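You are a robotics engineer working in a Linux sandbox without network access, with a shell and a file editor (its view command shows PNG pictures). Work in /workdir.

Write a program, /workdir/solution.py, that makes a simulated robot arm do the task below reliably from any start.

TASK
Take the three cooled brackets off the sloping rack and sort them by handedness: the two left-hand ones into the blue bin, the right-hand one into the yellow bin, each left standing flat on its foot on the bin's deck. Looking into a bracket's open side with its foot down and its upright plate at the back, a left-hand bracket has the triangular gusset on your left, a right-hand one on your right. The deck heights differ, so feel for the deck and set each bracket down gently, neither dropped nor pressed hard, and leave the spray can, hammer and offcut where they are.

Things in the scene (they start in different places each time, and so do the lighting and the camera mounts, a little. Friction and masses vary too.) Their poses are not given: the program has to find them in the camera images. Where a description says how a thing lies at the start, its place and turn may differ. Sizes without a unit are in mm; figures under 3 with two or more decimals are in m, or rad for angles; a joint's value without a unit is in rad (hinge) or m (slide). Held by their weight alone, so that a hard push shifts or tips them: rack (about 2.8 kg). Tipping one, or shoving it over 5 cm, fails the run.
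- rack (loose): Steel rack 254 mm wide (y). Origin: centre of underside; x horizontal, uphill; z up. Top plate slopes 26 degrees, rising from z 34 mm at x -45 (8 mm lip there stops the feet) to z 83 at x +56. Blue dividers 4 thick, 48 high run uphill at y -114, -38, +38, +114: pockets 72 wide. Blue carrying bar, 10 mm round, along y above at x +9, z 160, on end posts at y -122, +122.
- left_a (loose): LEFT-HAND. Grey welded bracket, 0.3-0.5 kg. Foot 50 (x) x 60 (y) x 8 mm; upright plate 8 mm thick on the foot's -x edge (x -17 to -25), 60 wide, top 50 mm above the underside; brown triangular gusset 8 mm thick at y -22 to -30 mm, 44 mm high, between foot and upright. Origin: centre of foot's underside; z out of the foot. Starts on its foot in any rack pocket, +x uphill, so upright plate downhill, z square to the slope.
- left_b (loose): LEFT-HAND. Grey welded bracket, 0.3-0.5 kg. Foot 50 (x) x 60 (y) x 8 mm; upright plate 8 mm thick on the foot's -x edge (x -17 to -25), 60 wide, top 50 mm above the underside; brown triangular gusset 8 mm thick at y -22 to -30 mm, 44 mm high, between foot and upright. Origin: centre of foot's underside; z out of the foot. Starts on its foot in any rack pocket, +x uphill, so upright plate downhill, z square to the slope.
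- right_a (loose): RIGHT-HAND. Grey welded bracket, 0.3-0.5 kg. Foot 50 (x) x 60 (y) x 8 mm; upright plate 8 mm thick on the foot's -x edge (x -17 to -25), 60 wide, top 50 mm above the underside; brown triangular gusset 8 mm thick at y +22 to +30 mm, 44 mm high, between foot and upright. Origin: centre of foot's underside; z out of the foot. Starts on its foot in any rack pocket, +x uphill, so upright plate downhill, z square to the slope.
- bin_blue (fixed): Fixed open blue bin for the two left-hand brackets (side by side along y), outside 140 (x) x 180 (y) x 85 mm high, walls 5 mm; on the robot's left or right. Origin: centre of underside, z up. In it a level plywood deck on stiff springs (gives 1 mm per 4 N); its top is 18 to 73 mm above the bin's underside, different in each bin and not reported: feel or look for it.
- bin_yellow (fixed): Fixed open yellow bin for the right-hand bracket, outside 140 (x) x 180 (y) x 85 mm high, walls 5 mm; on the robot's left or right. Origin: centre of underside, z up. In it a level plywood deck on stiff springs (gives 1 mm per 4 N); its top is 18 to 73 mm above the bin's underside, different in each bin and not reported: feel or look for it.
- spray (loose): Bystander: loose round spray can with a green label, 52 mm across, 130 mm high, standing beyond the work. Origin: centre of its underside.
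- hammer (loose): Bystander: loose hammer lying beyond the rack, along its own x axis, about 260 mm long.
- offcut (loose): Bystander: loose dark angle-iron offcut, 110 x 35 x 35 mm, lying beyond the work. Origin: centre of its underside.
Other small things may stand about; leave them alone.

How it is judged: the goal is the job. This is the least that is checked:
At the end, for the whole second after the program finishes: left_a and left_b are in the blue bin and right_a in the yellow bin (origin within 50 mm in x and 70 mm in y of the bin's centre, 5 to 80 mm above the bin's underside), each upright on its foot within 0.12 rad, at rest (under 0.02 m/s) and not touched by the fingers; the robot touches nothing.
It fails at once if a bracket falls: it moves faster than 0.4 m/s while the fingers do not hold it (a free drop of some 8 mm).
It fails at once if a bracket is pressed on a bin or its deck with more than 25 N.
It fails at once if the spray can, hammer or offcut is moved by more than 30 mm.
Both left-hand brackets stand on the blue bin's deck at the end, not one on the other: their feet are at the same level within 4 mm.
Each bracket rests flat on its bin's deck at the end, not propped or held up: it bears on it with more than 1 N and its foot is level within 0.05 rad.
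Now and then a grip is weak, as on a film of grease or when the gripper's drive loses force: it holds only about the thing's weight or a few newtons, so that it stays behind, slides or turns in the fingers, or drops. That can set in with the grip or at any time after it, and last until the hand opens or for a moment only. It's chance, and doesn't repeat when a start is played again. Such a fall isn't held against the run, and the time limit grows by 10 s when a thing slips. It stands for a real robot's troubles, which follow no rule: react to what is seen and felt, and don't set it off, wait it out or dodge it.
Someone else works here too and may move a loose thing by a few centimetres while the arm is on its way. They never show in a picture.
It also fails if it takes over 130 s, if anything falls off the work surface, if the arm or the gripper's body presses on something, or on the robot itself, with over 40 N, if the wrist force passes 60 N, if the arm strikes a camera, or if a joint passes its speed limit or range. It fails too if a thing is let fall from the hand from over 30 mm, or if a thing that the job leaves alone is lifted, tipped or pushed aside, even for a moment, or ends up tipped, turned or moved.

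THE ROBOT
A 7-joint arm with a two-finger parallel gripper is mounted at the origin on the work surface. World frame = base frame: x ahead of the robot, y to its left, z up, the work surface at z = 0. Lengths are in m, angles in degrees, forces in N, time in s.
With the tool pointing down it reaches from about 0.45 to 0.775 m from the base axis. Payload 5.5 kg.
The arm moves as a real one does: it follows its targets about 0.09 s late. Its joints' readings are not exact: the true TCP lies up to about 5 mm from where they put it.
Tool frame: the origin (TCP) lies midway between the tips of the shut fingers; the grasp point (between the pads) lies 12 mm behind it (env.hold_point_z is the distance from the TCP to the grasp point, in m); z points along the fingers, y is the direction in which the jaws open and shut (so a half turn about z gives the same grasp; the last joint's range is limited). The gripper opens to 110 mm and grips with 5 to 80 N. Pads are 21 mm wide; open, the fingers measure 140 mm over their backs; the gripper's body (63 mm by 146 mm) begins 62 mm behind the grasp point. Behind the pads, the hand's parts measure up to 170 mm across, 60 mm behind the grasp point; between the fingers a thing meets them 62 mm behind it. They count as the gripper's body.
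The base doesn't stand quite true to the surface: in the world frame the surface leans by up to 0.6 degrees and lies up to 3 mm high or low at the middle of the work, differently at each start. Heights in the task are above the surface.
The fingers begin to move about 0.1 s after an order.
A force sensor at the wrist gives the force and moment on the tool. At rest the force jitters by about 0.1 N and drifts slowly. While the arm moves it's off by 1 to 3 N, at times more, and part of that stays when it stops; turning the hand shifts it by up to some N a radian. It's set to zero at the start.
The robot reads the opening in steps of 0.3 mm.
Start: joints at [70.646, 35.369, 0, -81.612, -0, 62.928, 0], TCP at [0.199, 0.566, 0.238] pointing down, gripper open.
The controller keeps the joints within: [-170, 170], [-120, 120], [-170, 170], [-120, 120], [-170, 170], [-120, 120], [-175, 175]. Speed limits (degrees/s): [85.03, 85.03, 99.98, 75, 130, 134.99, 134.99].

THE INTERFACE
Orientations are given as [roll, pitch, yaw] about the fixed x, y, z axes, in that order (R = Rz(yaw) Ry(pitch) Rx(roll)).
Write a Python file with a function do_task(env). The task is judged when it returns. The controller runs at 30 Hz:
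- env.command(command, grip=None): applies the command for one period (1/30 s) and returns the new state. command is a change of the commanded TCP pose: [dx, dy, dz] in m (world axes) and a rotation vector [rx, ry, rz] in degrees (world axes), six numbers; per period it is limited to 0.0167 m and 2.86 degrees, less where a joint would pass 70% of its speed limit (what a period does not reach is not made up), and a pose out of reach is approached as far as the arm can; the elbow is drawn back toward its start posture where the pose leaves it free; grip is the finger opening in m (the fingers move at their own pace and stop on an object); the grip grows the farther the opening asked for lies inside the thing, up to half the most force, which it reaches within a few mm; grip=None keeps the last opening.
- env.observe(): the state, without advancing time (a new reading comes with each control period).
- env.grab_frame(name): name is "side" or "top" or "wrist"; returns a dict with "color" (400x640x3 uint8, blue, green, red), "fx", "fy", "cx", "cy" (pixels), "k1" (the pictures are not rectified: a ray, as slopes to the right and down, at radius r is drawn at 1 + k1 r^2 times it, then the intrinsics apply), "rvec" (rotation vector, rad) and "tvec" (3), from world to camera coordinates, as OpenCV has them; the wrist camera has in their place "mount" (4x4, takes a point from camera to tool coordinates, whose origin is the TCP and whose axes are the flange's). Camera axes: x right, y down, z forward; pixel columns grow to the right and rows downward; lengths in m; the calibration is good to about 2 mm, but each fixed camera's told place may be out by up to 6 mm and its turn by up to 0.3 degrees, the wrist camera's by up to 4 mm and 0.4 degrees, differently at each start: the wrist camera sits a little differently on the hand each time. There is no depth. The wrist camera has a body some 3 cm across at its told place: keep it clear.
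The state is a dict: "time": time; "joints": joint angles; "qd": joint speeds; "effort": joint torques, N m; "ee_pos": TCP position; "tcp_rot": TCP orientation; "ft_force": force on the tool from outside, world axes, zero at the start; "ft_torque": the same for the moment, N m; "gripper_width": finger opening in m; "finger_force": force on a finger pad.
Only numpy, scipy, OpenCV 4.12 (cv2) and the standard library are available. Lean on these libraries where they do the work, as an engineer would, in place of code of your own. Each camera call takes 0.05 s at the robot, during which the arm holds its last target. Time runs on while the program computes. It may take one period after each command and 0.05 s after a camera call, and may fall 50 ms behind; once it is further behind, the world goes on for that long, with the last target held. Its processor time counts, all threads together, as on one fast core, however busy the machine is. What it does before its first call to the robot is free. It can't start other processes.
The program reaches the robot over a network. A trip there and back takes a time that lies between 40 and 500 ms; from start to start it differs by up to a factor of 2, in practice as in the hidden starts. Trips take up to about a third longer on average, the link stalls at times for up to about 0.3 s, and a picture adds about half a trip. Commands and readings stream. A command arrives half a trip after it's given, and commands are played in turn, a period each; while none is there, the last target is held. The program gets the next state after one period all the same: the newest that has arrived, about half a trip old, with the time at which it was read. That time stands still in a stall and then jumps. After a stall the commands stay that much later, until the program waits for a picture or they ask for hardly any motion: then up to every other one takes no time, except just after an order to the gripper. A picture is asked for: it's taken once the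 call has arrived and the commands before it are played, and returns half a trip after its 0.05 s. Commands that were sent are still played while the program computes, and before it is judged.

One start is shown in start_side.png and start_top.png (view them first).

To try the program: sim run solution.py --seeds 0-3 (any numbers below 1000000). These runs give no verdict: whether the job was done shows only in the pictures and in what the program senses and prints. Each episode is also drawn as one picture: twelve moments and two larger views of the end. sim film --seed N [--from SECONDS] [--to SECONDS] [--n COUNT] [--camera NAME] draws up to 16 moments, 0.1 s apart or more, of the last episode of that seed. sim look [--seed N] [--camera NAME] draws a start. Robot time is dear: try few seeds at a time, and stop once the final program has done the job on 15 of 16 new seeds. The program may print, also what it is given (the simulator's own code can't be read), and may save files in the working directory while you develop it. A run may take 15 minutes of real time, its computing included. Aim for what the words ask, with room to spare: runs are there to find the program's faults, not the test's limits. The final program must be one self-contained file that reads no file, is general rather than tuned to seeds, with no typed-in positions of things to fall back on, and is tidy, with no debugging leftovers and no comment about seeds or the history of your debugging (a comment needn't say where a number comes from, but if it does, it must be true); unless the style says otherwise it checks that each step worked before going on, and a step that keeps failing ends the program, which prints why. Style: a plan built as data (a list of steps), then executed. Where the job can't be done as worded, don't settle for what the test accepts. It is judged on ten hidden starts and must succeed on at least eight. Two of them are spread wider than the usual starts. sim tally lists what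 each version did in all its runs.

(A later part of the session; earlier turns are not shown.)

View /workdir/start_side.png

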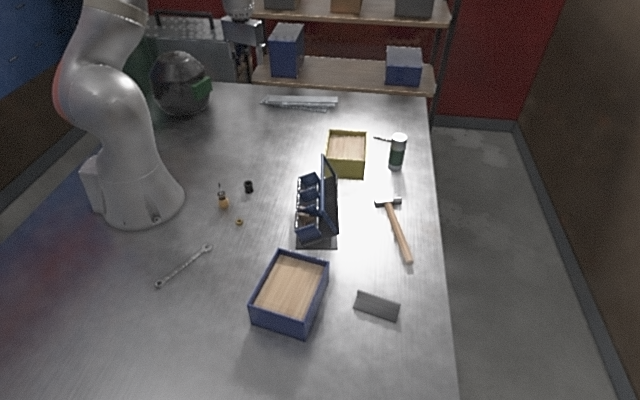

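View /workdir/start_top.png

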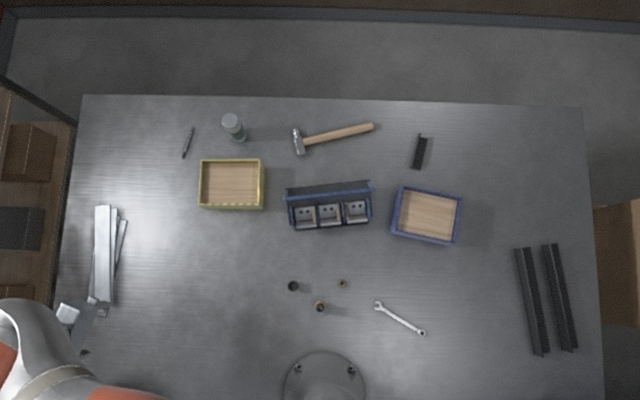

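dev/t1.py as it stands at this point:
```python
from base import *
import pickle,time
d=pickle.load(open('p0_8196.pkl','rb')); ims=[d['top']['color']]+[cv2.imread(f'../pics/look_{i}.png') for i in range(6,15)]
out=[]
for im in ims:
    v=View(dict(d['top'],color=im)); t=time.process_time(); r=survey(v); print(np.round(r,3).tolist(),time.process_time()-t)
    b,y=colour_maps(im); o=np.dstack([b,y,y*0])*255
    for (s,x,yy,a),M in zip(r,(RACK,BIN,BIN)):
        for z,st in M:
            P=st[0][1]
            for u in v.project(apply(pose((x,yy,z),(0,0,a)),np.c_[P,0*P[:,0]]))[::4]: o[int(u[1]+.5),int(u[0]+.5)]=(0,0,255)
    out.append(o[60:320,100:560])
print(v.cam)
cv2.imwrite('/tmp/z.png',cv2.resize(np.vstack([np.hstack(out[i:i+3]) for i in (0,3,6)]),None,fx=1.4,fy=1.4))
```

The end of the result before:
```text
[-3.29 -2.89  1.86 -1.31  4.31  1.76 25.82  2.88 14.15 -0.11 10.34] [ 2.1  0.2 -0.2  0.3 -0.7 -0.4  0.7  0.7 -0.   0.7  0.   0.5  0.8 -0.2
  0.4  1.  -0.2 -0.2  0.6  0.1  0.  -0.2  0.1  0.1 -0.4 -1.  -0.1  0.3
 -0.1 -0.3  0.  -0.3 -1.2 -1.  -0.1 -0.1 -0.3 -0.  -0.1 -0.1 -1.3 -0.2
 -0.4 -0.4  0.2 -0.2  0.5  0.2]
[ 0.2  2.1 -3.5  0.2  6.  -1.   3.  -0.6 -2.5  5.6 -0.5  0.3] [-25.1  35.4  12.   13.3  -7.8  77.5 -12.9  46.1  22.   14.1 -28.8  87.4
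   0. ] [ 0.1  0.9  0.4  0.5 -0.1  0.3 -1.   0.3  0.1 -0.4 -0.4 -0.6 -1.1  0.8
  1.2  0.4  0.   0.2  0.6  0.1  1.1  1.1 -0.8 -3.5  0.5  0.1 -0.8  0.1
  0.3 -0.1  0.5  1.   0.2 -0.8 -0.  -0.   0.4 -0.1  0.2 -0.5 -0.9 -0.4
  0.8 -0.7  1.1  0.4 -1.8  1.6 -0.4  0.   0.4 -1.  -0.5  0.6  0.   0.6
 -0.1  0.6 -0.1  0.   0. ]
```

```bash
cd /workdir && cat > dev/part1.py <<'E'
"""Sort three brackets from a sloping rack into two bins by handedness.

The overhead camera finds the rack and the bins; the wrist camera then fits edge models of
them, of the brackets and of the hand's own fingers.  Grasps and paths are searched for
reach and clearance.  The job is a list of steps (`build_plan`), run by `execute`.
Poses are 4x4 matrices in metres; shapes are written in millimetres; angles are degrees.
"""
import itertools
from collections import Counter, namedtuple
from dataclasses import dataclass
from functools import lru_cache

import cv2
import numpy as np
from numpy.linalg import inv, norm
from scipy.ndimage import uniform_filter1d
from scipy.spatial import ConvexHull
from scipy.spatial.transform import Rotation

MM = 1e-3
RATE = 30
UP = np.array([0.0, 0.0, 1.0])


class StepFailed(Exception):
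    """A step did not have its intended effect."""


# ------------------------------------------------------------------------------ geometry

def pose(position=(0, 0, 0), rpy=(0, 0, 0)):
    T = np.eye(4)
    T[:3, :3] = Rotation.from_euler("xyz", rpy, degrees=True).as_matrix()
    T[:3, 3] = position
    return T


def twists(x):
    """Poses from rows of (translation, rotation vector in rad)."""
    x = np.atleast_2d(x)
    T = np.tile(np.eye(4), (len(x), 1, 1))
    T[:, :3, :3] = Rotation.from_rotvec(x[:, 3:]).as_matrix()
    T[:, :3, 3] = x[:, :3]
    return T


def grid(x=(0,), y=(0,), z=(0,), rx=(0,), ry=(0,), rz=(0,)):
    """Poses for all combinations of the given shifts (mm) and turns (degrees)."""
    rows = np.stack(np.meshgrid(x, y, z, rx, ry, rz), -1).reshape(-1, 6)
    return twists(rows * np.repeat([MM, np.pi / 180], 3))


def span(limit, step):
    return np.arange(-limit, limit + step / 2, step)


def apply(T, points):
    return points @ np.swapaxes(T[..., :3, :3], -1, -2) + (
        T[..., None, :3, 3] if T.ndim > 2 else T[:3, 3])


def shifted(T, offset):
    T = T.copy()
    T[:3, 3] += offset
    return T


def about(point, rpy):
    """A turn about the given point."""
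    return pose(point, rpy) @ pose(-np.asarray(point))


def distance(A, B):
    return norm(A[:3, 3] - B[:3, 3])


def turn(A, B):
    """World rotation vector, in degrees, that takes A to B."""
    return Rotation.from_matrix(B[:3, :3] @ A[:3, :3].T).as_rotvec(degrees=True)


def tilt(T):
    return np.degrees(np.arccos(np.clip(T[2, 2], -1, 1)))


def heading(T):
    return np.degrees(np.arctan2(T[1, 0], T[0, 0]))


# -------------------------------------------------------------------------------- shapes

# Each paint's look in the channels of View.features: brightness, blue-red, green-red.
PAINTS = {"steel": (0, 0, 0), "dark": (-0.45, 0, 0), "blue": (0, 0.6, 0.2),
          "brown": (0, -0.35, -0.15), "wood": (0.15, -0.45, -0.2), "yellow": (0, -0.7, 0)}


class Solid:
    """A convex solid: its face planes, and points along its edges with their direction,
    the normals of the two faces that meet there and whether it is a rounded surface."""

    def __init__(self, vertices, paint="steel", rounded=False, spacing=3 * MM):
        self.vertices = v = np.asarray(vertices, float) * MM
        self.paint = PAINTS[paint]
        self.planes = np.unique(ConvexHull(v).equations.round(7) + 0.0, axis=0)
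        on_face = abs(v @ self.planes[:, :3].T + self.planes[:, 3]) < 1e-6
        rows = []
        for i, j in itertools.combinations(range(len(v)), 2):
            faces = np.flatnonzero(on_face[i] & on_face[j])
            if len(faces) == 2:
                length = norm(v[j] - v[i])
                n = int(length / spacing) + 1
                common = np.r_[(v[j] - v[i]) / length, self.planes[faces, :3].ravel(), rounded]
                points = v[i] + np.outer((np.arange(n) + 0.5) / n, v[j] - v[i])
                rows.append(np.c_[points, np.tile(common, (n, 1))])
        self.edges = np.vstack(rows)


class Shape:
    """Solids in a common frame, with their data stacked for quick queries."""

    def __init__(self, solids):
        self.solids = solids
        most = max(len(s.planes) for s in solids)
        self.planes = np.stack([np.resize(s.planes, (most, 4)) for s in solids], 1)
        self.paints = np.array([s.paint for s in solids])
        self.edges = np.vstack([s.edges for s in solids])
        self.vertices = np.vstack([s.vertices for s in solids])
        self.points = np.vstack([self.vertices, self.edges[::2, :3]])
        self.low, self.high = self.vertices.min(0), self.vertices.max(0)

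    def heights(self, points):
        """Height of each point over each face plane: (face, solid, point)."""
        return self.planes[..., :3] @ points.T + self.planes[..., 3:]

    def gap(self, points, horizon=0.04):
        """A lower bound on the distance to the nearest of the points; negative inside."""
        near = points[((points > self.low - horizon) & (points < self.high + horizon)).all(1)]
        return self.heights(near).max(0).min() if len(near) else horizon

    def cast(self, eye, targets):
        """Where each ray first meets the shape (1 is at its target), and the paint there."""
        start = self.heights(eye[None])
        slope = self.heights(targets) - start
        t = -start / np.where(abs(slope) < 1e-12, 1e-12, slope)
        enter = np.where(slope < 0, t, 0).max(0)
        enter[enter > np.where(slope < 0, np.inf, t).min(0)] = np.inf
        return enter.min(0), self.paints[enter.argmin(0)]


def box(x, y, z):
    return np.array(list(itertools.product(x, y, z)), float)


def rod(a, b, radius, sides=10):
    angles = np.arange(sides) * 2 * np.pi / sides
    ring = radius * np.c_[np.cos(angles), np.sin(angles)] @ np.linalg.svd([np.subtract(b, a)])[2][1:]
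    return np.vstack([ring + a, ring + b])


SLOPE = 26
SEAT = pose((-0.0225, 0, 0.045), (0, -SLOPE, 0))    # a bracket in the rack's middle pocket
POCKETS = [SEAT @ pose((0, y, 0)) for y in (-0.076, 0, 0.076)]
RIM = 0.085
LEFT, RIGHT = -1, 1                                 # the side (y) that the gusset is on
BIN_FOR = {LEFT: "blue", RIGHT: "yellow"}


def on_slope(points):
    return apply(SEAT, np.asarray(points) * MM) / MM


RACK = Shape(
    [Solid(on_slope(box((-26, 87), (-127, 127), (-4, 0))), "dark"),
     Solid(on_slope(box((-29, -25), (-116, 116), (0, 8))), "dark"),
     Solid(rod((9, -122, 160), (9, 122, 160), 5), "blue", rounded=True)]
    + [Solid(on_slope(box((-25, 35), (y - 2, y + 2), (0, 48))), "blue") for y in (-114, -38, 38, 114)]
    + [Solid(on_slope(rod((79, y, 0), (79, y, 90), 5)), "blue", rounded=True) for y in (-122, 122)])
RACK_BASE = Shape([Solid(box((-58, 58), (-127, 127), (0, 5)), "dark")])

BRACKET = {side: Shape(
    [Solid(box((-25, 25), (-30, 30), (0, 8))),
     Solid(box((-25, -17), (-30, 30), (8, 50))),
     Solid([(x, side * y, z) for y in (22, 30)
            for x, z in ((-17, 8), (22, 8), (22, 14), (-13, 45), (-17, 45))], "brown")]
    + [Solid(rod((12, side * y, 4), (12, side * y, 8.1), 4.5), "dark") for y in (-14, 8)])
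    for side in (LEFT, RIGHT)}

BIN = {colour: Shape(
    [Solid(box((65 * s, 70 * s), (-90, 90), (0, 85)), colour) for s in (-1, 1)]
    + [Solid(box((-65, 65), (85 * s, 90 * s), (0, 85)), colour) for s in (-1, 1)])
    for colour in BIN_FOR.values()}
DECK = Shape([Solid(box((-64, 64), (-84, 84), (-6, 0)), "wood")])
CAN = Shape([Solid(rod((0, 0, 0), (0, 0, 135), 40), rounded=True, spacing=10 * MM)])
HOUSING = Shape([Solid(box((-26, 26), (-75, 75), (-150, -79)))])    # what blocks the wrist view


@lru_cache(None)
def fingers(opening_mm):
    half = opening_mm / 2
    return Shape([Solid(box((-10.5, 10.5), (s * (half + a), s * (half + b)), (-length, 0)), paint)
                  for s in (-1, 1) for a, b, length, paint in ((0, 3, 25, "dark"), (3, 14.5, 80, "steel"))])


@lru_cache(None)
def hand(opening_mm):
    """The room taken up by the fingers, gripper body, wrist camera and wrist."""
    half = max(73, opening_mm / 2 + 30)
    return Shape(fingers(opening_mm).solids + [
        Solid(box((-31.5, 31.5), (-half, half), (-155, -74)), spacing=4 * MM),
        Solid(box((-85, -45), (-45, -5), (-160, -118)), spacing=5 * MM),
        Solid(rod((0, 0, -215), (0, 0, -155), 55, 8), spacing=15 * MM),
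        Solid(rod((0, 0, -350), (0, 0, -215), 80, 8), spacing=15 * MM)])


def clearance(shape, T, others):
    """Distance from a shape at T to the nearest of the others, given as (shape, pose)."""
    least = np.inf
    for other, placed in others:
        relative = inv(placed) @ T
        corners = apply(relative, shape.vertices)
        apart = max((corners.min(0) - other.high).max(), (other.low - corners.max(0)).max())
        if apart < 0.02:
            apart = min(other.gap(apply(relative, shape.points), 0.02),
                        shape.gap(apply(inv(relative), other.points), 0.02))
        least = min(least, apart)
    return least


def lowest(shape, T):
    return apply(T, shape.vertices)[:, 2].min()


# -------------------------------------------------------------------------------- vision

def sample(image, pixels):
    return cv2.remap(image, pixels.astype(np.float32), None, cv2.INTER_LINEAR,
                     borderMode=cv2.BORDER_REPLICATE)


class View:
    """A picture together with the pose of the camera that took it."""

    def __init__(self, frame, camera=None):
        if camera is None:
            camera = inv(twists(np.r_[frame["tvec"], frame["rvec"]])[0])
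        self.frame, self.camera, self.eye = frame, camera, camera[:3, 3]
        b, g, r = cv2.split(np.log(frame["color"].astype(np.float32) + 12))
        self.channels = cv2.merge([(b + g + r) / 5, b - r, g - r])
        self.blurred = {}

    def features(self, blur):
        if blur not in self.blurred:
            self.blurred[blur] = cv2.GaussianBlur(self.channels, (0, 0), blur)
        return self.blurred[blur]

    def project(self, points, T=np.eye(4)):
        """Pixels of points given in the frame T (or in each of a stack of frames)."""
        f = self.frame
        c = apply((inv(self.camera) @ T).astype(np.float32), points.astype(np.float32))
        depth = np.maximum(c[..., 2], 1e-3)
        x, y = c[..., 0] / depth, c[..., 1] / depth
        bend = 1 + float(f["k1"]) * np.minimum(x * x + y * y, 2)
        return np.stack([x * bend * float(f["fx"]) + float(f["cx"]),
                         y * bend * float(f["fy"]) + float(f["cy"])], -1)

    def contains(self, pixels, border=4):
        size = np.array(self.channels.shape[1::-1])
        return ((pixels > border) & (pixels < size - border)).all(-1)

    def cast(self, targets, bodies):
        hits = [shape.cast(apply(inv(T), self.eye), apply(inv(T), targets)) for shape, T in bodies]
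        depth, paint = np.array([h[0] for h in hits]), np.array([h[1] for h in hits])
        paint = paint[depth.argmin(0), np.arange(len(targets))]
        depth = depth.min(0)
        return depth, np.where(np.isfinite(depth)[:, None], paint, 0)


class Outline:
    """The edge points of a shape that a view can see, and the contrast expected across each."""

    def __init__(self, view, shape, T, others, most=400):
        edges = shape.edges
        sight = apply(inv(T), view.eye) - edges[:, :3]
        first, second = ((sight * edges[:, k:k + 3]).sum(1) > 0 for k in (6, 9))
        edges = edges[np.where(edges[:, 12] > 0, first != second, first | second)]
        edges = edges[view.contains(view.project(edges[:, :3], T))]
        edges = edges[::len(edges) // (2 * most) + 1]
        bodies = [(shape, T)] + others
        world = apply(T, edges[:, :3])
        length = norm(world - view.eye, axis=1)
        seen = view.cast(world, bodies)[0] > 1 - 0.7 * MM / length
        edges, world, length = edges[seen], world[seen], length[seen]
        across = np.cross(edges[:, 3:6] @ T[:3, :3].T, world - view.eye)
        across *= (1.5 * length / view.frame["fx"] / (norm(across, axis=1) + 1e-9))[:, None]
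        normal = view.project(world + across) - view.project(world - across)
        expected = view.cast(world + across, bodies)[1] - view.cast(world - across, bodies)[1]
        size = norm(expected, axis=1)
        self.view, self.points = view, edges[:, :3]
        self.normal = normal / (norm(normal, axis=1, keepdims=True) + 1e-9)
        self.painted = size > 0.2
        self.expected = (expected / np.maximum(size, 1e-9)[:, None]).astype(np.float32)
        self.weight = np.where(self.painted, 1.0, 0.5)

    def contrast(self, pixels, blur):
        """Contrast across the edges if they lay at these pixels (trial, point, 2)."""
        features, offset = self.view.features(blur), self.normal * (blur + 0.3)
        step = sample(features, pixels + offset) - sample(features, pixels - offset)
        signed = np.einsum("kpc,pc->kp", step, self.expected)
        return np.where(self.painted, signed, np.sqrt(np.einsum("kpc,kpc->kp", step, step)))

    def scores(self, poses, blur=1.0):
        """How well the picture supports each pose, up to 1."""
        if len(self.points) < 10:
            return np.zeros(len(poses))
        parts = np.array_split(poses, len(poses) // 1000 + 1)
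        support = [np.tanh(self.contrast(self.view.project(self.points, part), blur) / 0.1)
                   @ self.weight for part in parts]
        return np.concatenate(support) / self.weight.sum()

    def matches(self, T, reach):
        """Linear equations, and their weights, for the twist that moves the edges onto the picture's."""
        pixels = self.view.project(self.points, T)
        offsets = span(reach, 0.25)
        profile = self.contrast(pixels + offsets[:, None, None] * self.normal, 1.0)
        peak = np.zeros(profile.shape, bool)
        peak[1:-1] = (profile[1:-1] >= profile[:-2]) & (profile[1:-1] > profile[2:])
        merit = np.tanh(profile / 0.12) * peak * np.exp(-(offsets[:, None] / reach) ** 2)
        nudges = twists(np.diag(np.repeat([MM, 0.01], 3)))
        slopes = ((self.view.project(self.points, T @ nudges) - pixels) * self.normal).sum(-1).T
        return slopes / np.repeat([MM, 0.01], 3), offsets[merit.argmax(0)], merit.max(0) * self.weight


def refine(sightings, T, freedom):
    """Settle a pose onto the edges in some pictures.

    sightings are (view, shape, other bodies); freedom is how far the pose may be off along
    and about its own axes (mm, degrees).  Returns the pose and its score."""
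    stiffness = 4 / (np.array(freedom) * np.repeat([MM, np.pi / 180], 3)) ** 2
    outlines = [Outline(view, shape, T, others) for view, shape, others in sightings]
    if min(len(o.points) for o in outlines) < 10:
        return T, 0.0
    moved = np.zeros(6)
    for reach in (6, 5, 4, 3, 2, 2):
        A, b, weight = map(np.concatenate, zip(*(o.matches(T, reach) for o in outlines)))
        x = np.zeros(6)
        for _ in range(3):
            w = weight / (1 + (2.5 * (b - A @ x) / reach) ** 2)
            x = np.linalg.solve(A.T @ (A * w[:, None]) + np.diag(stiffness),
                                A.T @ (w * b) - stiffness * moved)
        moved += x
        T = T @ twists(x)[0]
    return T, np.mean([o.scores(T[None])[0] for o in outlines])


def locate(sightings, T, trials, blur, freedom, starts=1):
    """Try the poses T @ trials, refine the best few and return the winner with its score."""
    poses = T @ trials
    scores = sum(Outline(view, shape, T, others, 150).scores(poses, blur)
                 for view, shape, others in sightings)
    results = []
    for _ in range(starts):
        best = poses[scores.argmax()]
        results.append(refine(sightings, best, freedom))
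        scores[norm((poses - best)[:, :3] @ [[0.04, -0.04], [0.04, 0], [0, 0.04], [1, 1]], axis=1).max(1) < 0.008] = -9
    return max(results, key=lambda result: result[1])


CELL = 0.004
FLOOR_PLAN = np.stack(np.meshgrid(np.arange(0.2, 0.95, CELL), np.arange(-0.7, 0.7, CELL),
                                  [0.0], indexing="ij"), -1)[:, :, 0]


def strokes(*ends):
    return np.vstack([np.linspace(a, b, 50) for a, b in ends]) * MM


def frame_strokes(x, y):
    return strokes(((x, y), (x, -y)), ((-x, y), (-x, -y)), ((x, y), (-x, y)), ((x, -y), (-x, -y)))


# Seen from above: (height, weight, where), the weight positive on paint and negative beside it.
BIN_PATTERN = [(RIM, 1, frame_strokes(67, 87)), (RIM, -0.5, frame_strokes(78, 98))]
RACK_PATTERN = [(0.16, 0.6, strokes(((9, -120), (9, 120)))),
                (0.16, -0.6, strokes(*(((x, -120), (x, 120)) for x in (-5, 23)))),
                (0.09, 0.4, strokes(*(((-55, y), (-20, y)) for y in (-114, -38, 38, 114)))),
                (0.09, -0.4, strokes(*(((-55, y), (-20, y)) for y in (-76, 0, 76))))]


def paint_maps(view):
    """How blue, yellow and green each pixel is, from 0 to 1."""
    features = view.features(0.7)
    _, blue, green = cv2.split(features - np.median(features[::4, ::4], axis=(0, 1)))
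    return {"blue": np.clip((blue - 0.06) / 0.25, 0, 1),
            "yellow": np.clip((green - blue - 0.08) / 0.3, 0, 1),
            "green": np.clip((np.minimum(green, green - blue + 0.04) - 0.06) / 0.15, 0, 1)}


def match_pattern(view, paint, pattern, yaws):
    """The level pose at which a pattern best matches a paint map, and its score."""
    layers = {z: sample(paint, view.project(FLOOR_PLAN + z * UP)) for z, _, _ in pattern}
    half, best = 34, (None, -np.inf)
    for yaw in yaws:
        kernels = {z: np.zeros((2 * half + 1,) * 2, np.float32) for z in layers}
        for z, weight, points in pattern:
            cells = np.rint(points @ pose(rpy=(0, 0, yaw))[:2, :2].T / CELL).astype(int) + half
            np.add.at(kernels[z], tuple(cells.T), weight / len(points))
        score = sum(cv2.filter2D(layers[z], -1, kernels[z], borderType=cv2.BORDER_CONSTANT)
                    for z in layers)
        if score.max() > best[1]:
            best = pose(FLOOR_PLAN.reshape(-1, 3)[score.argmax()], (0, 0, yaw)), score.max()
    return best


def blank(paint, view, T, half_x, half_y, height):
    """Wipe a box that stands at T out of a paint map."""
    pixels = view.project(box((-half_x, half_x), (-half_y, half_y), (0, height)), T)
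    cv2.fillConvexPoly(paint, cv2.convexHull(pixels.astype(np.int32)), 0)
E
cd dev; cat > t4.py <<'E'
from part1 import *
import pickle,time
def draw(v,items,k=3,crop=None,occ=[]):
    o=cv2.resize(v.frame['color'],None,fx=k,fy=k,interpolation=cv2.INTER_CUBIC)
    for i,(m,T) in enumerate(items):
        ol=Outline(v,m,T,[b for j,b in enumerate(items) if j!=i]+occ,1000)
        for u,p in zip(v.project(ol.points,T),ol.painted): cv2.circle(o,tuple(np.rint((u+.5)*k-.5).astype(int).tolist()),1,(0,255,0) if p else (0,0,255),-1)
    return o if crop is None else o[crop[0]*k:crop[1]*k,crop[2]*k:crop[3]*k]
def show(T): return np.r_[T[:3,3]*1e3,Rotation.from_matrix(T[:3,:3]).as_euler('xyz',degrees=True)].round(1)
if __name__=='__main__':
  d=pickle.load(open('p2.pkl','rb')); S=d['shots']; tcp=lambda s:pose(s['ee_pos'],s['tcp_rot'])
  fg=lambda s:fingers(round(s['gripper_width']*1e3))
  for idx in ([0],[1],[2],[3],[4],[6],[0,6],[1,3]):
    t=time.process_time()
    X,sc=locate([(View(S[i][0],S[i][0]['mount']),fg(S[i][1]),[(HOUSING,np.eye(4))]) for i in idx],np.eye(4),grid(span(6,1.2),span(6,1.2),span(6,2)),1.5,(3,3,3,.2,.2,.2),2); print(idx,show(X),round(sc,2),time.process_time()-t)
  M=inv(X)@S[0][0]['mount']
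  V=[View(f,tcp(s)@M) for f,s in S]; H=[[(HOUSING,tcp(s)),(fg(s),tcp(s))] for f,s in S]
  R,B,Y=[pose((x,y,0),(0,0,a)) for _,x,y,a in d['r']]
  out=[]
  for i,c,T in((1,'yellow',Y),(6,'blue',B)):
    t=time.process_time()
    T2,sc=locate([(V[i],BIN[c],H[i]+[(DECK,T@pose((0,0,.07)))])],T,grid(span(20,4),span(20,4),span(6,6),rz=span(6,3)),3,(10,10,6,.4,.4,5),2)
    zs=np.arange(12,80,1); sco=[Outline(V[i],DECK,T2@pose((0,0,z*MM)),H[i]+[(BIN[c],T2)],100).scores((T2@pose((0,0,z*MM)))[None])[0] for z in zs]
    print(c,show(T2),sc,zs[np.argmax(sco)],np.round(sco,2)[::2],time.process_time()-t)
    out.append(draw(V[i],[(BIN[c],T2),(DECK,T2@pose((0,0,zs[np.argmax(sco)]*MM)))],3,(40,300,160,480),H[i]))
  out=[np.hstack(out)]
  for i in (2,3,4,5):
    t=time.process_time()
    R2,sc=locate([(V[i],RACK,H[i]+[(BRACKET[-1],R@pose((.02,.02,0))@p) for p in POCKETS])],R@pose((.02,.02,0)),grid(span(48,4),span(48,4),rz=span(12,3)),4,(20,20,6,.5,.5,5),3); print(i,show(R2),sc,time.process_time()-t)
    it=[(RACK,R2)]
    for p in POCKETS:
      r=[locate([(V[i],BRACKET[g],H[i]+[(RACK,R2)])],R2@p,grid((0,2,4),span(6,1.5),rz=span(6,3)),1.5,(2,4,1,.7,.7,4)) for g in(-1,1)]
      j=int(r[1][1]>r[0][1]); print('  ',[round(x[1],2) for x in r],show(inv(R2@p)@r[j][0])); it.append((BRACKET[2*j-1],r[j][0]))
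    print(time.process_time()-t)
    if i in(2,4): out.append(draw(V[i],it,3,(20,300,0,640),H[i]))
  cv2.imwrite('/tmp/z.png',np.vstack(out))
E
OMP_NUM_THREADS=1 OPENBLAS_NUM_THREADS=1 python3 t4.py
```

View /tmp/z.png

```text
[0] [ 3.4 -2.5 -1.9 -0.   0.  -0. ] 0.85 0.13716736299999988
[1] [ 3.2 -2.6 -2.2 -0.   0.  -0.1] 0.86 0.11369365300000012
[2] [ 3.3 -2.5 -2.2 -0.   0.  -0. ] 0.72 0.09912912900000004
[3] [ 3.9 -2.4 -0.7  0.   0.  -0. ] 0.76 0.09455356100000012
[4] [ 3.4 -2.7 -2.1  0.   0.   0. ] 0.69 0.08615162700000001
[6] [ 3.8 -2.6 -1.9 -0.  -0.  -0. ] 0.81 0.10836917199999996
[0, 6] [ 3.5 -2.6 -1.9 -0.  -0.  -0. ] 0.82 0.18556331000000004
[1, 3] [ 3.3 -2.6 -2.  -0.1  0.  -0.1] 0.82 0.1568221820000002
yellow [ 4.122e+02  3.214e+02 -2.600e+00  1.000e-01 -1.000e-01 -1.130e+01] 0.778547897281354 69 [0.12 0.11 0.11 0.12 0.13 0.14 0.17 0.2  0.23 0.24 0.24 0.23 0.23 0.24
 0.26 0.26 0.26 0.26 0.25 0.25 0.25 0.25 0.26 0.29 0.33 0.4  0.51 0.6
 0.64 0.64 0.6  0.46 0.27 0.25] 0.4104740790000001
blue [ 5.678e+02 -3.999e+02 -1.500e+00  1.000e-01 -1.000e-01  5.600e+00] 0.9099336816774061 74 [0.16 0.17 0.18 0.19 0.2  0.22 0.23 0.25 0.26 0.26 0.27 0.27 0.27 0.27
 0.27 0.28 0.28 0.3  0.31 0.32 0.33 0.34 0.36 0.4  0.47 0.56 0.67 0.78
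 0.87 0.94 0.97 0.98 0.97 0.95] 0.3422807999999997
2 [ 4.99e+02  1.60e+01  1.00e-01  3.00e-01  2.00e-01 -2.69e+01] 0.777775459005359 0.31404224000000003
   [np.float64(0.63), np.float64(0.5)] [-1.   0.3  0.3 -0.  -0.  -4.5]
   [np.float64(0.32), np.float64(0.66)] [ 0.8 -0.6  0.1 -0.1 -0.1  2. ]
   [np.float64(0.8), np.float64(0.48)] [-0.6  2.8  0.1  0.4 -0.  -2.2]
0.42883159000000015
3 [497.2  14.7   0.7   0.5   0.6 -27.3] 0.7238864767311427 0.25270913100000003
   [np.float64(0.83), np.float64(0.33)] [ 1.7  0.4  0.   0.   0.1 -1.1]
   [np.float64(0.37), np.float64(0.76)] [-0.1 -0.6  0.2 -0.2 -0.2  1.8]
   [np.float64(0.75), np.float64(0.56)] [-0.1  1.5  0.6 -0.  -0.2  0.7]
0.403112691
4 [ 4.972e+02  1.680e+01  2.000e+00  6.000e-01  4.000e-01 -2.720e+01] 0.5975835302059717 0.24761640299999987
   [np.float64(0.62), np.float64(0.41)] [ 0.7  6.4 -0.1 -0.   0.   0.5]
   [np.float64(0.33), np.float64(0.6)] [ 0.6  1.2  0.1 -0.1 -0.1  1.1]
   [np.float64(0.8), np.float64(0.44)] [0.2 1.1 0.2 0.1 0.2 0.4]
0.35012021199999976
5 [ 4.969e+02  1.520e+01 -2.000e-01 -2.000e-01 -0.000e+00 -2.700e+01] 0.8181266987730251 0.24843412000000065
   [np.float64(0.59), np.float64(0.6)] [-0.7  2.5  0.  -0.1 -0.  -0.7]
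   [np.float64(0.35), np.float64(0.71)] [-1.2 -1.7  0.1  0.1  0.1  1. ]
   [np.float64(0.68), np.float64(0.48)] [-0.8  1.4  0.2 -0.  -0.1 -3.2]
0.3731005200000004
```

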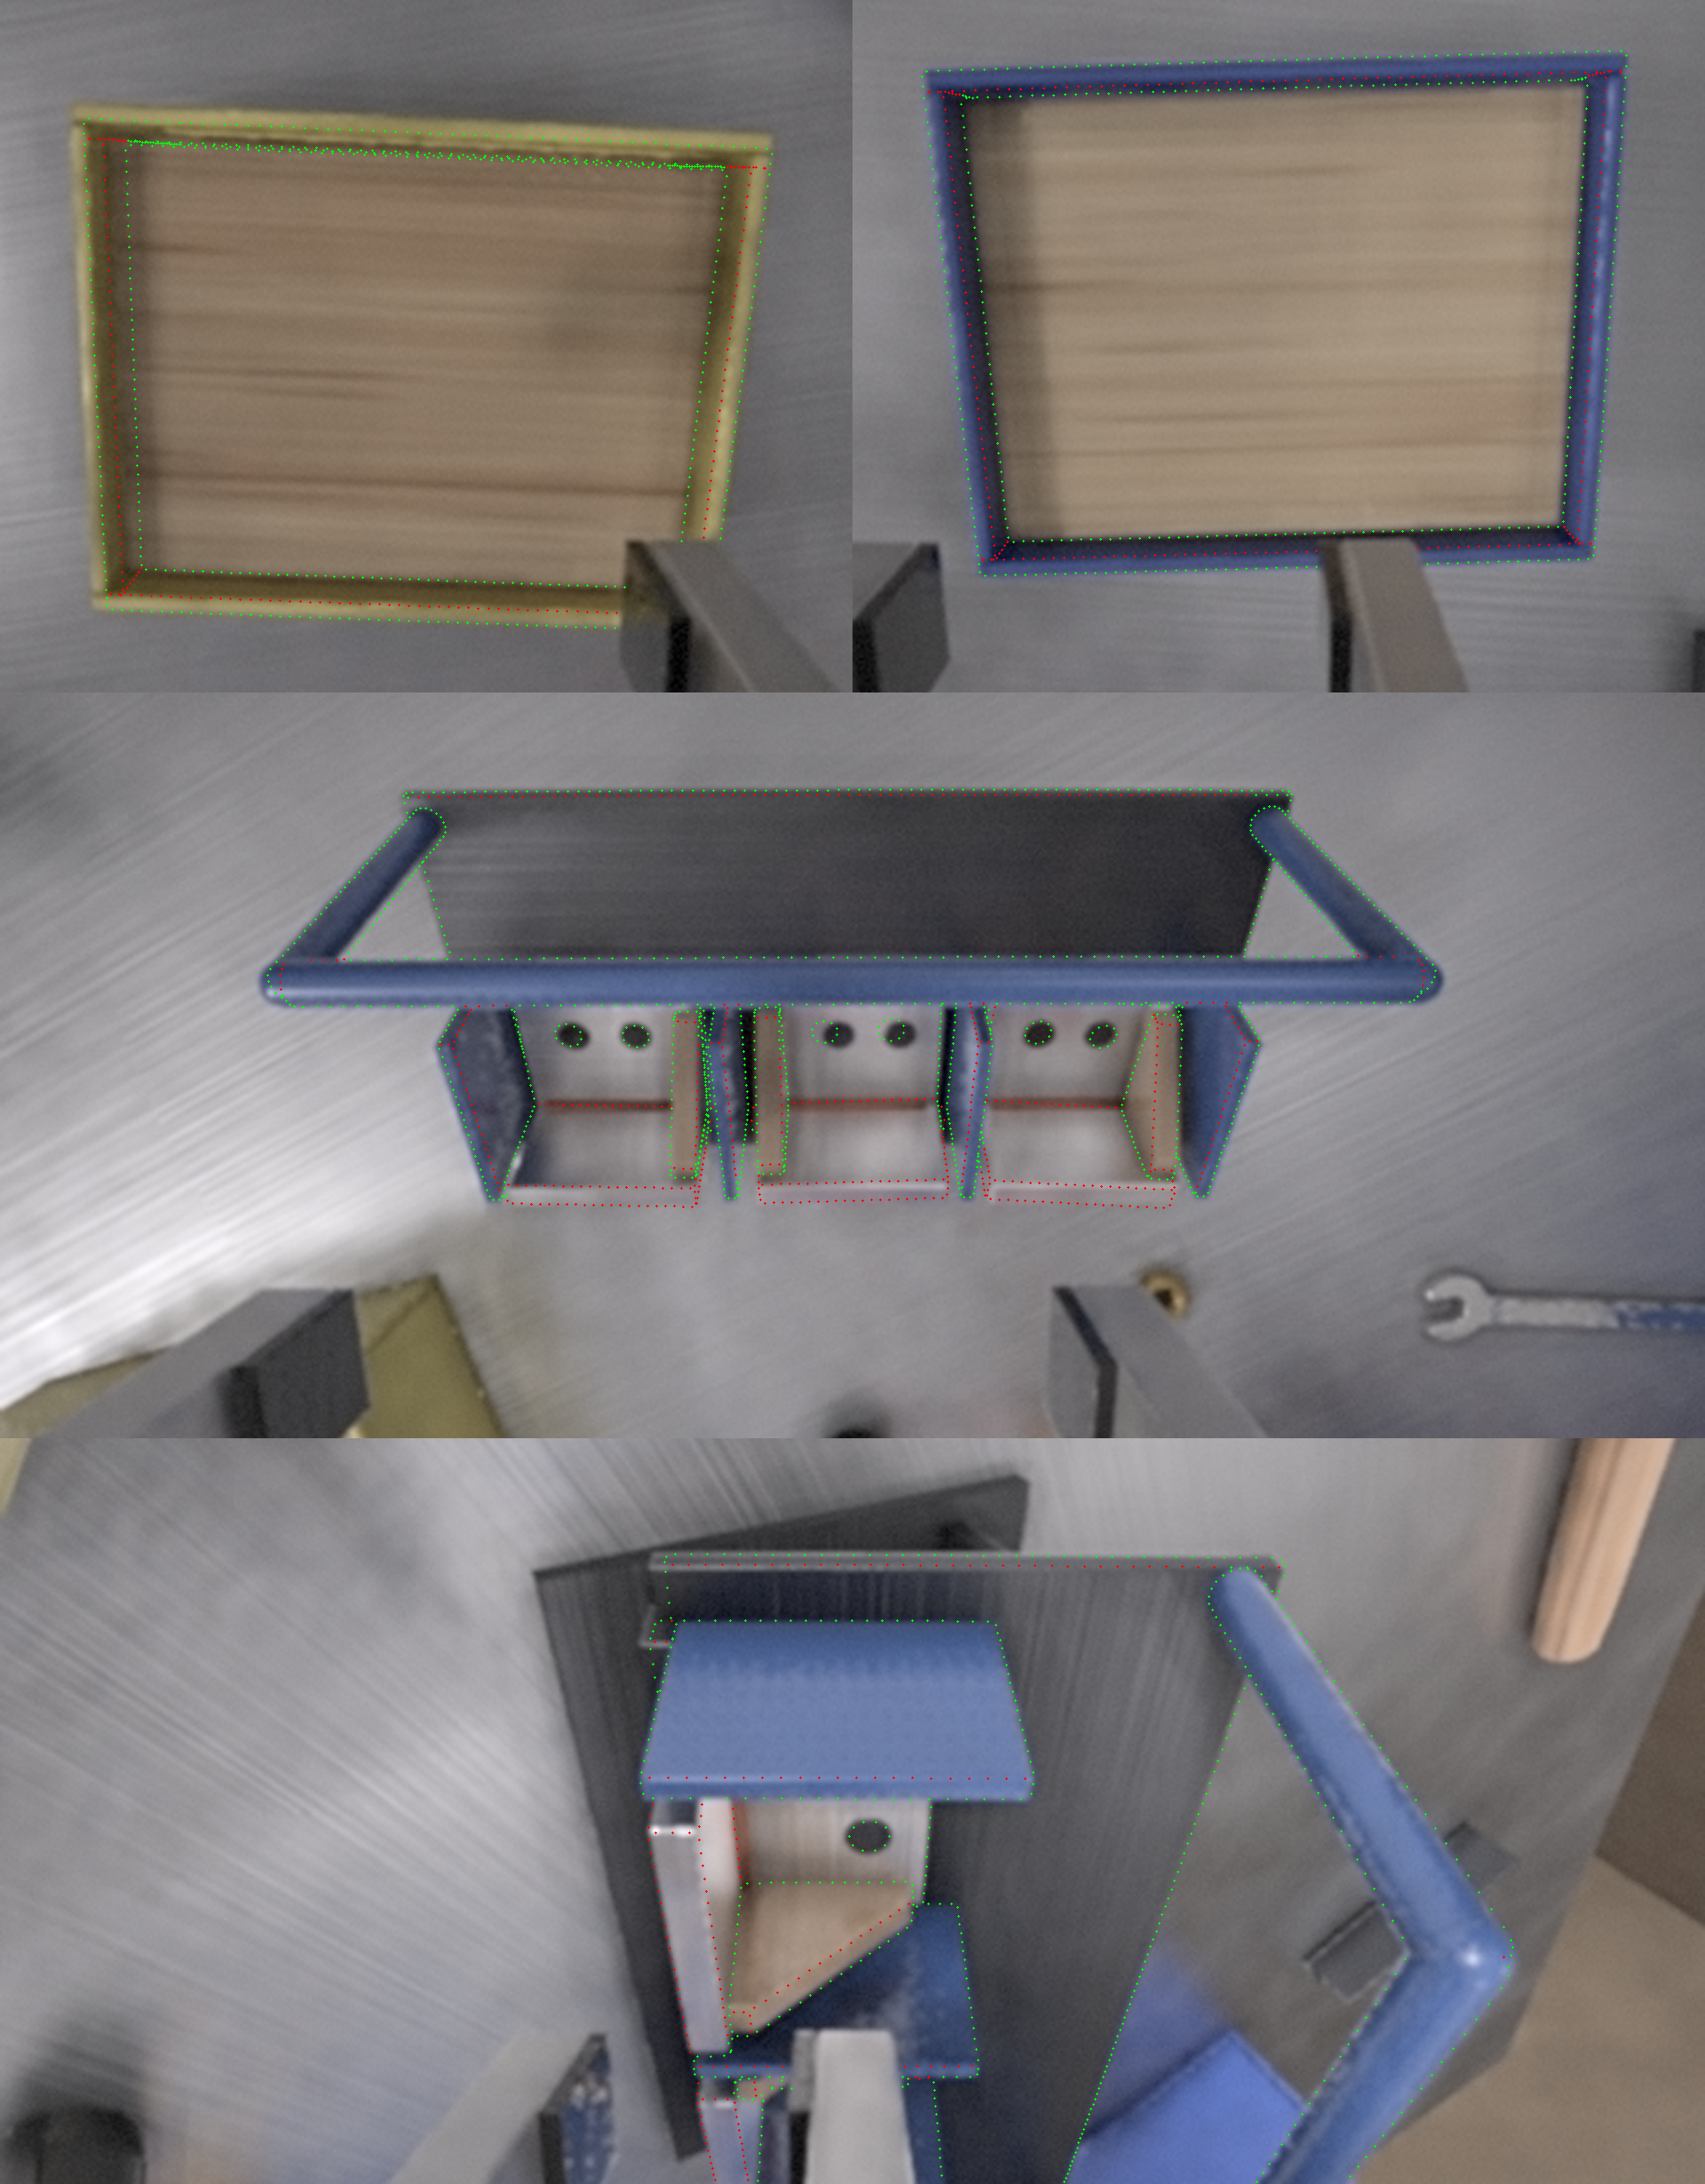

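```bash
cd /workdir/dev && python3 - <<'E'
s=open('part1.py').read()
s=s.replace('''        b, g, r = cv2.split(np.log(frame["color"].astype(np.float32) + 12))
        self.channels = cv2.merge([(b + g + r) / 5, b - r, g - r])
''','''        image = frame["color"].astype(np.float32)
        cast = np.median(image[::4, ::4] + 12, axis=(0, 1))
        b, g, r = cv2.split((image + 12) * (cast.mean() / cast))
        grey = (b + g + r) / 3
        self.channels = cv2.merge([0.6 * grey, b - r, g - r]) / cv2.blur(grey, (25, 25))[..., None]
''')
s=s.replace('''    features = view.features(0.7)
    _, blue, green = cv2.split(features - np.median(features[::4, ::4], axis=(0, 1)))
''','''    brightness, blue, green = cv2.split(view.features(0.7))
    blue, green = 0.6 * blue / brightness, 0.6 * green / brightness
''')
open('part1.py','w').write(s)
E
sed -i 's/rz=span(6,3)),1.5,(2,4,1,.7,.7,4))/rz=(0,)),1.5,(1,4,.7,.5,.5,1))/' t4.py
OMP_NUM_THREADS=1 OPENBLAS_NUM_THREADS=1 python3 t4.py
```

View /tmp/z.png

```text
[0] [ 3.2 -2.5 -1.8 -0.   0.  -0. ] 0.78 0.1369334499999999
[1] [ 3.2 -2.6 -2.1 -0.  -0.  -0. ] 0.8 0.12017512999999991
[2] [ 3.2 -2.6 -2.2 -0.   0.   0. ] 0.65 0.10964616000000005
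[3] [ 3.8 -2.4 -1.   0.   0.  -0. ] 0.71 0.10564569000000001
[4] [ 3.6 -2.5 -1.7  0.   0.   0. ] 0.65 0.10126054000000018
[6] [ 3.6 -2.6 -2.  -0.  -0.  -0. ] 0.75 0.12015129999999985
[0, 6] [ 3.4 -2.6 -1.8 -0.   0.  -0. ] 0.76 0.19353184000000012
[1, 3] [ 3.2 -2.6 -2.  -0.   0.  -0.1] 0.76 0.14963667000000003
yellow [ 4.154e+02  3.229e+02  2.500e+00  1.000e-01  1.000e-01 -1.120e+01] 0.7888519710148959 70 [0.06 0.06 0.06 0.05 0.05 0.05 0.06 0.07 0.08 0.1  0.11 0.11 0.11 0.1
 0.1  0.09 0.08 0.06 0.05 0.04 0.04 0.05 0.06 0.09 0.13 0.19 0.26 0.35
 0.43 0.47 0.45 0.36 0.23 0.14] 0.3175683090000001
blue [ 5.673e+02 -3.995e+02 -1.300e+00  1.000e-01 -0.000e+00  5.400e+00] 0.8991787097665496 72 [0.17 0.18 0.19 0.2  0.21 0.23 0.23 0.24 0.25 0.25 0.25 0.24 0.24 0.22
 0.21 0.19 0.17 0.15 0.14 0.15 0.17 0.2  0.24 0.32 0.42 0.57 0.73 0.87
 0.94 0.97 0.97 0.96 0.93 0.86] 0.37036317899999993
2 [ 4.99e+02  1.67e+01  1.70e+00  4.00e-01  2.00e-01 -2.69e+01] 0.7520624869284983 0.305807921
   [np.float64(0.69), np.float64(0.43)] [ 1.5  0.7  0.3 -0.  -0.1 -0.3]
   [np.float64(0.35), np.float64(0.7)] [ 0.4 -1.  -0.  -0.   0.   0.2]
   [np.float64(0.75), np.float64(0.48)] [ 0.1  1.5 -0.   0.1  0.  -0. ]
0.4102102809999999
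3 [496.8  15.9   1.6   0.5   0.7 -27.2] 0.7182487580010654 0.22430366700000004
   [np.float64(0.8), np.float64(0.28)] [ 0.6  0.7 -0.2  0.   0.   0.2]
   [np.float64(0.41), np.float64(0.68)] [ 0.1 -0.4  0.1 -0.1 -0.1  0.4]
   [np.float64(0.77), np.float64(0.49)] [ 0.1  1.5  0.1 -0.1  0.   0.2]
0.3302265689999997
4 [ 4.971e+02  1.650e+01  2.100e+00  6.000e-01  4.000e-01 -2.720e+01] 0.5972802065006055 0.22928805900000038
   [np.float64(0.57), np.float64(0.48)] [ 0.2  6.3 -0.  -0.   0.  -0.1]
   [np.float64(0.35), np.float64(0.43)] [ 1.1  0.8  0.1 -0.  -0.2  0.2]
   [np.float64(0.77), np.float64(0.33)] [ 0.2  0.9 -0.1  0.   0.1  0.1]
0.315291969
5 [ 4.965e+02  1.570e+01  2.000e-01 -1.000e-01  5.000e-01 -2.700e+01] 0.7946301099998111 0.2971574399999999
   [np.float64(0.66), np.float64(0.61)] [-0.6  7.1  0.1  0.  -0.   0. ]
   [np.float64(0.49), np.float64(0.58)] [-1.1 -1.4  0.2  0.   0.  -0.2]
   [np.float64(0.69), np.float64(0.45)] [-1.6  0.5  0.5  0.1 -0.1  0.1]
0.4385291499999995
```

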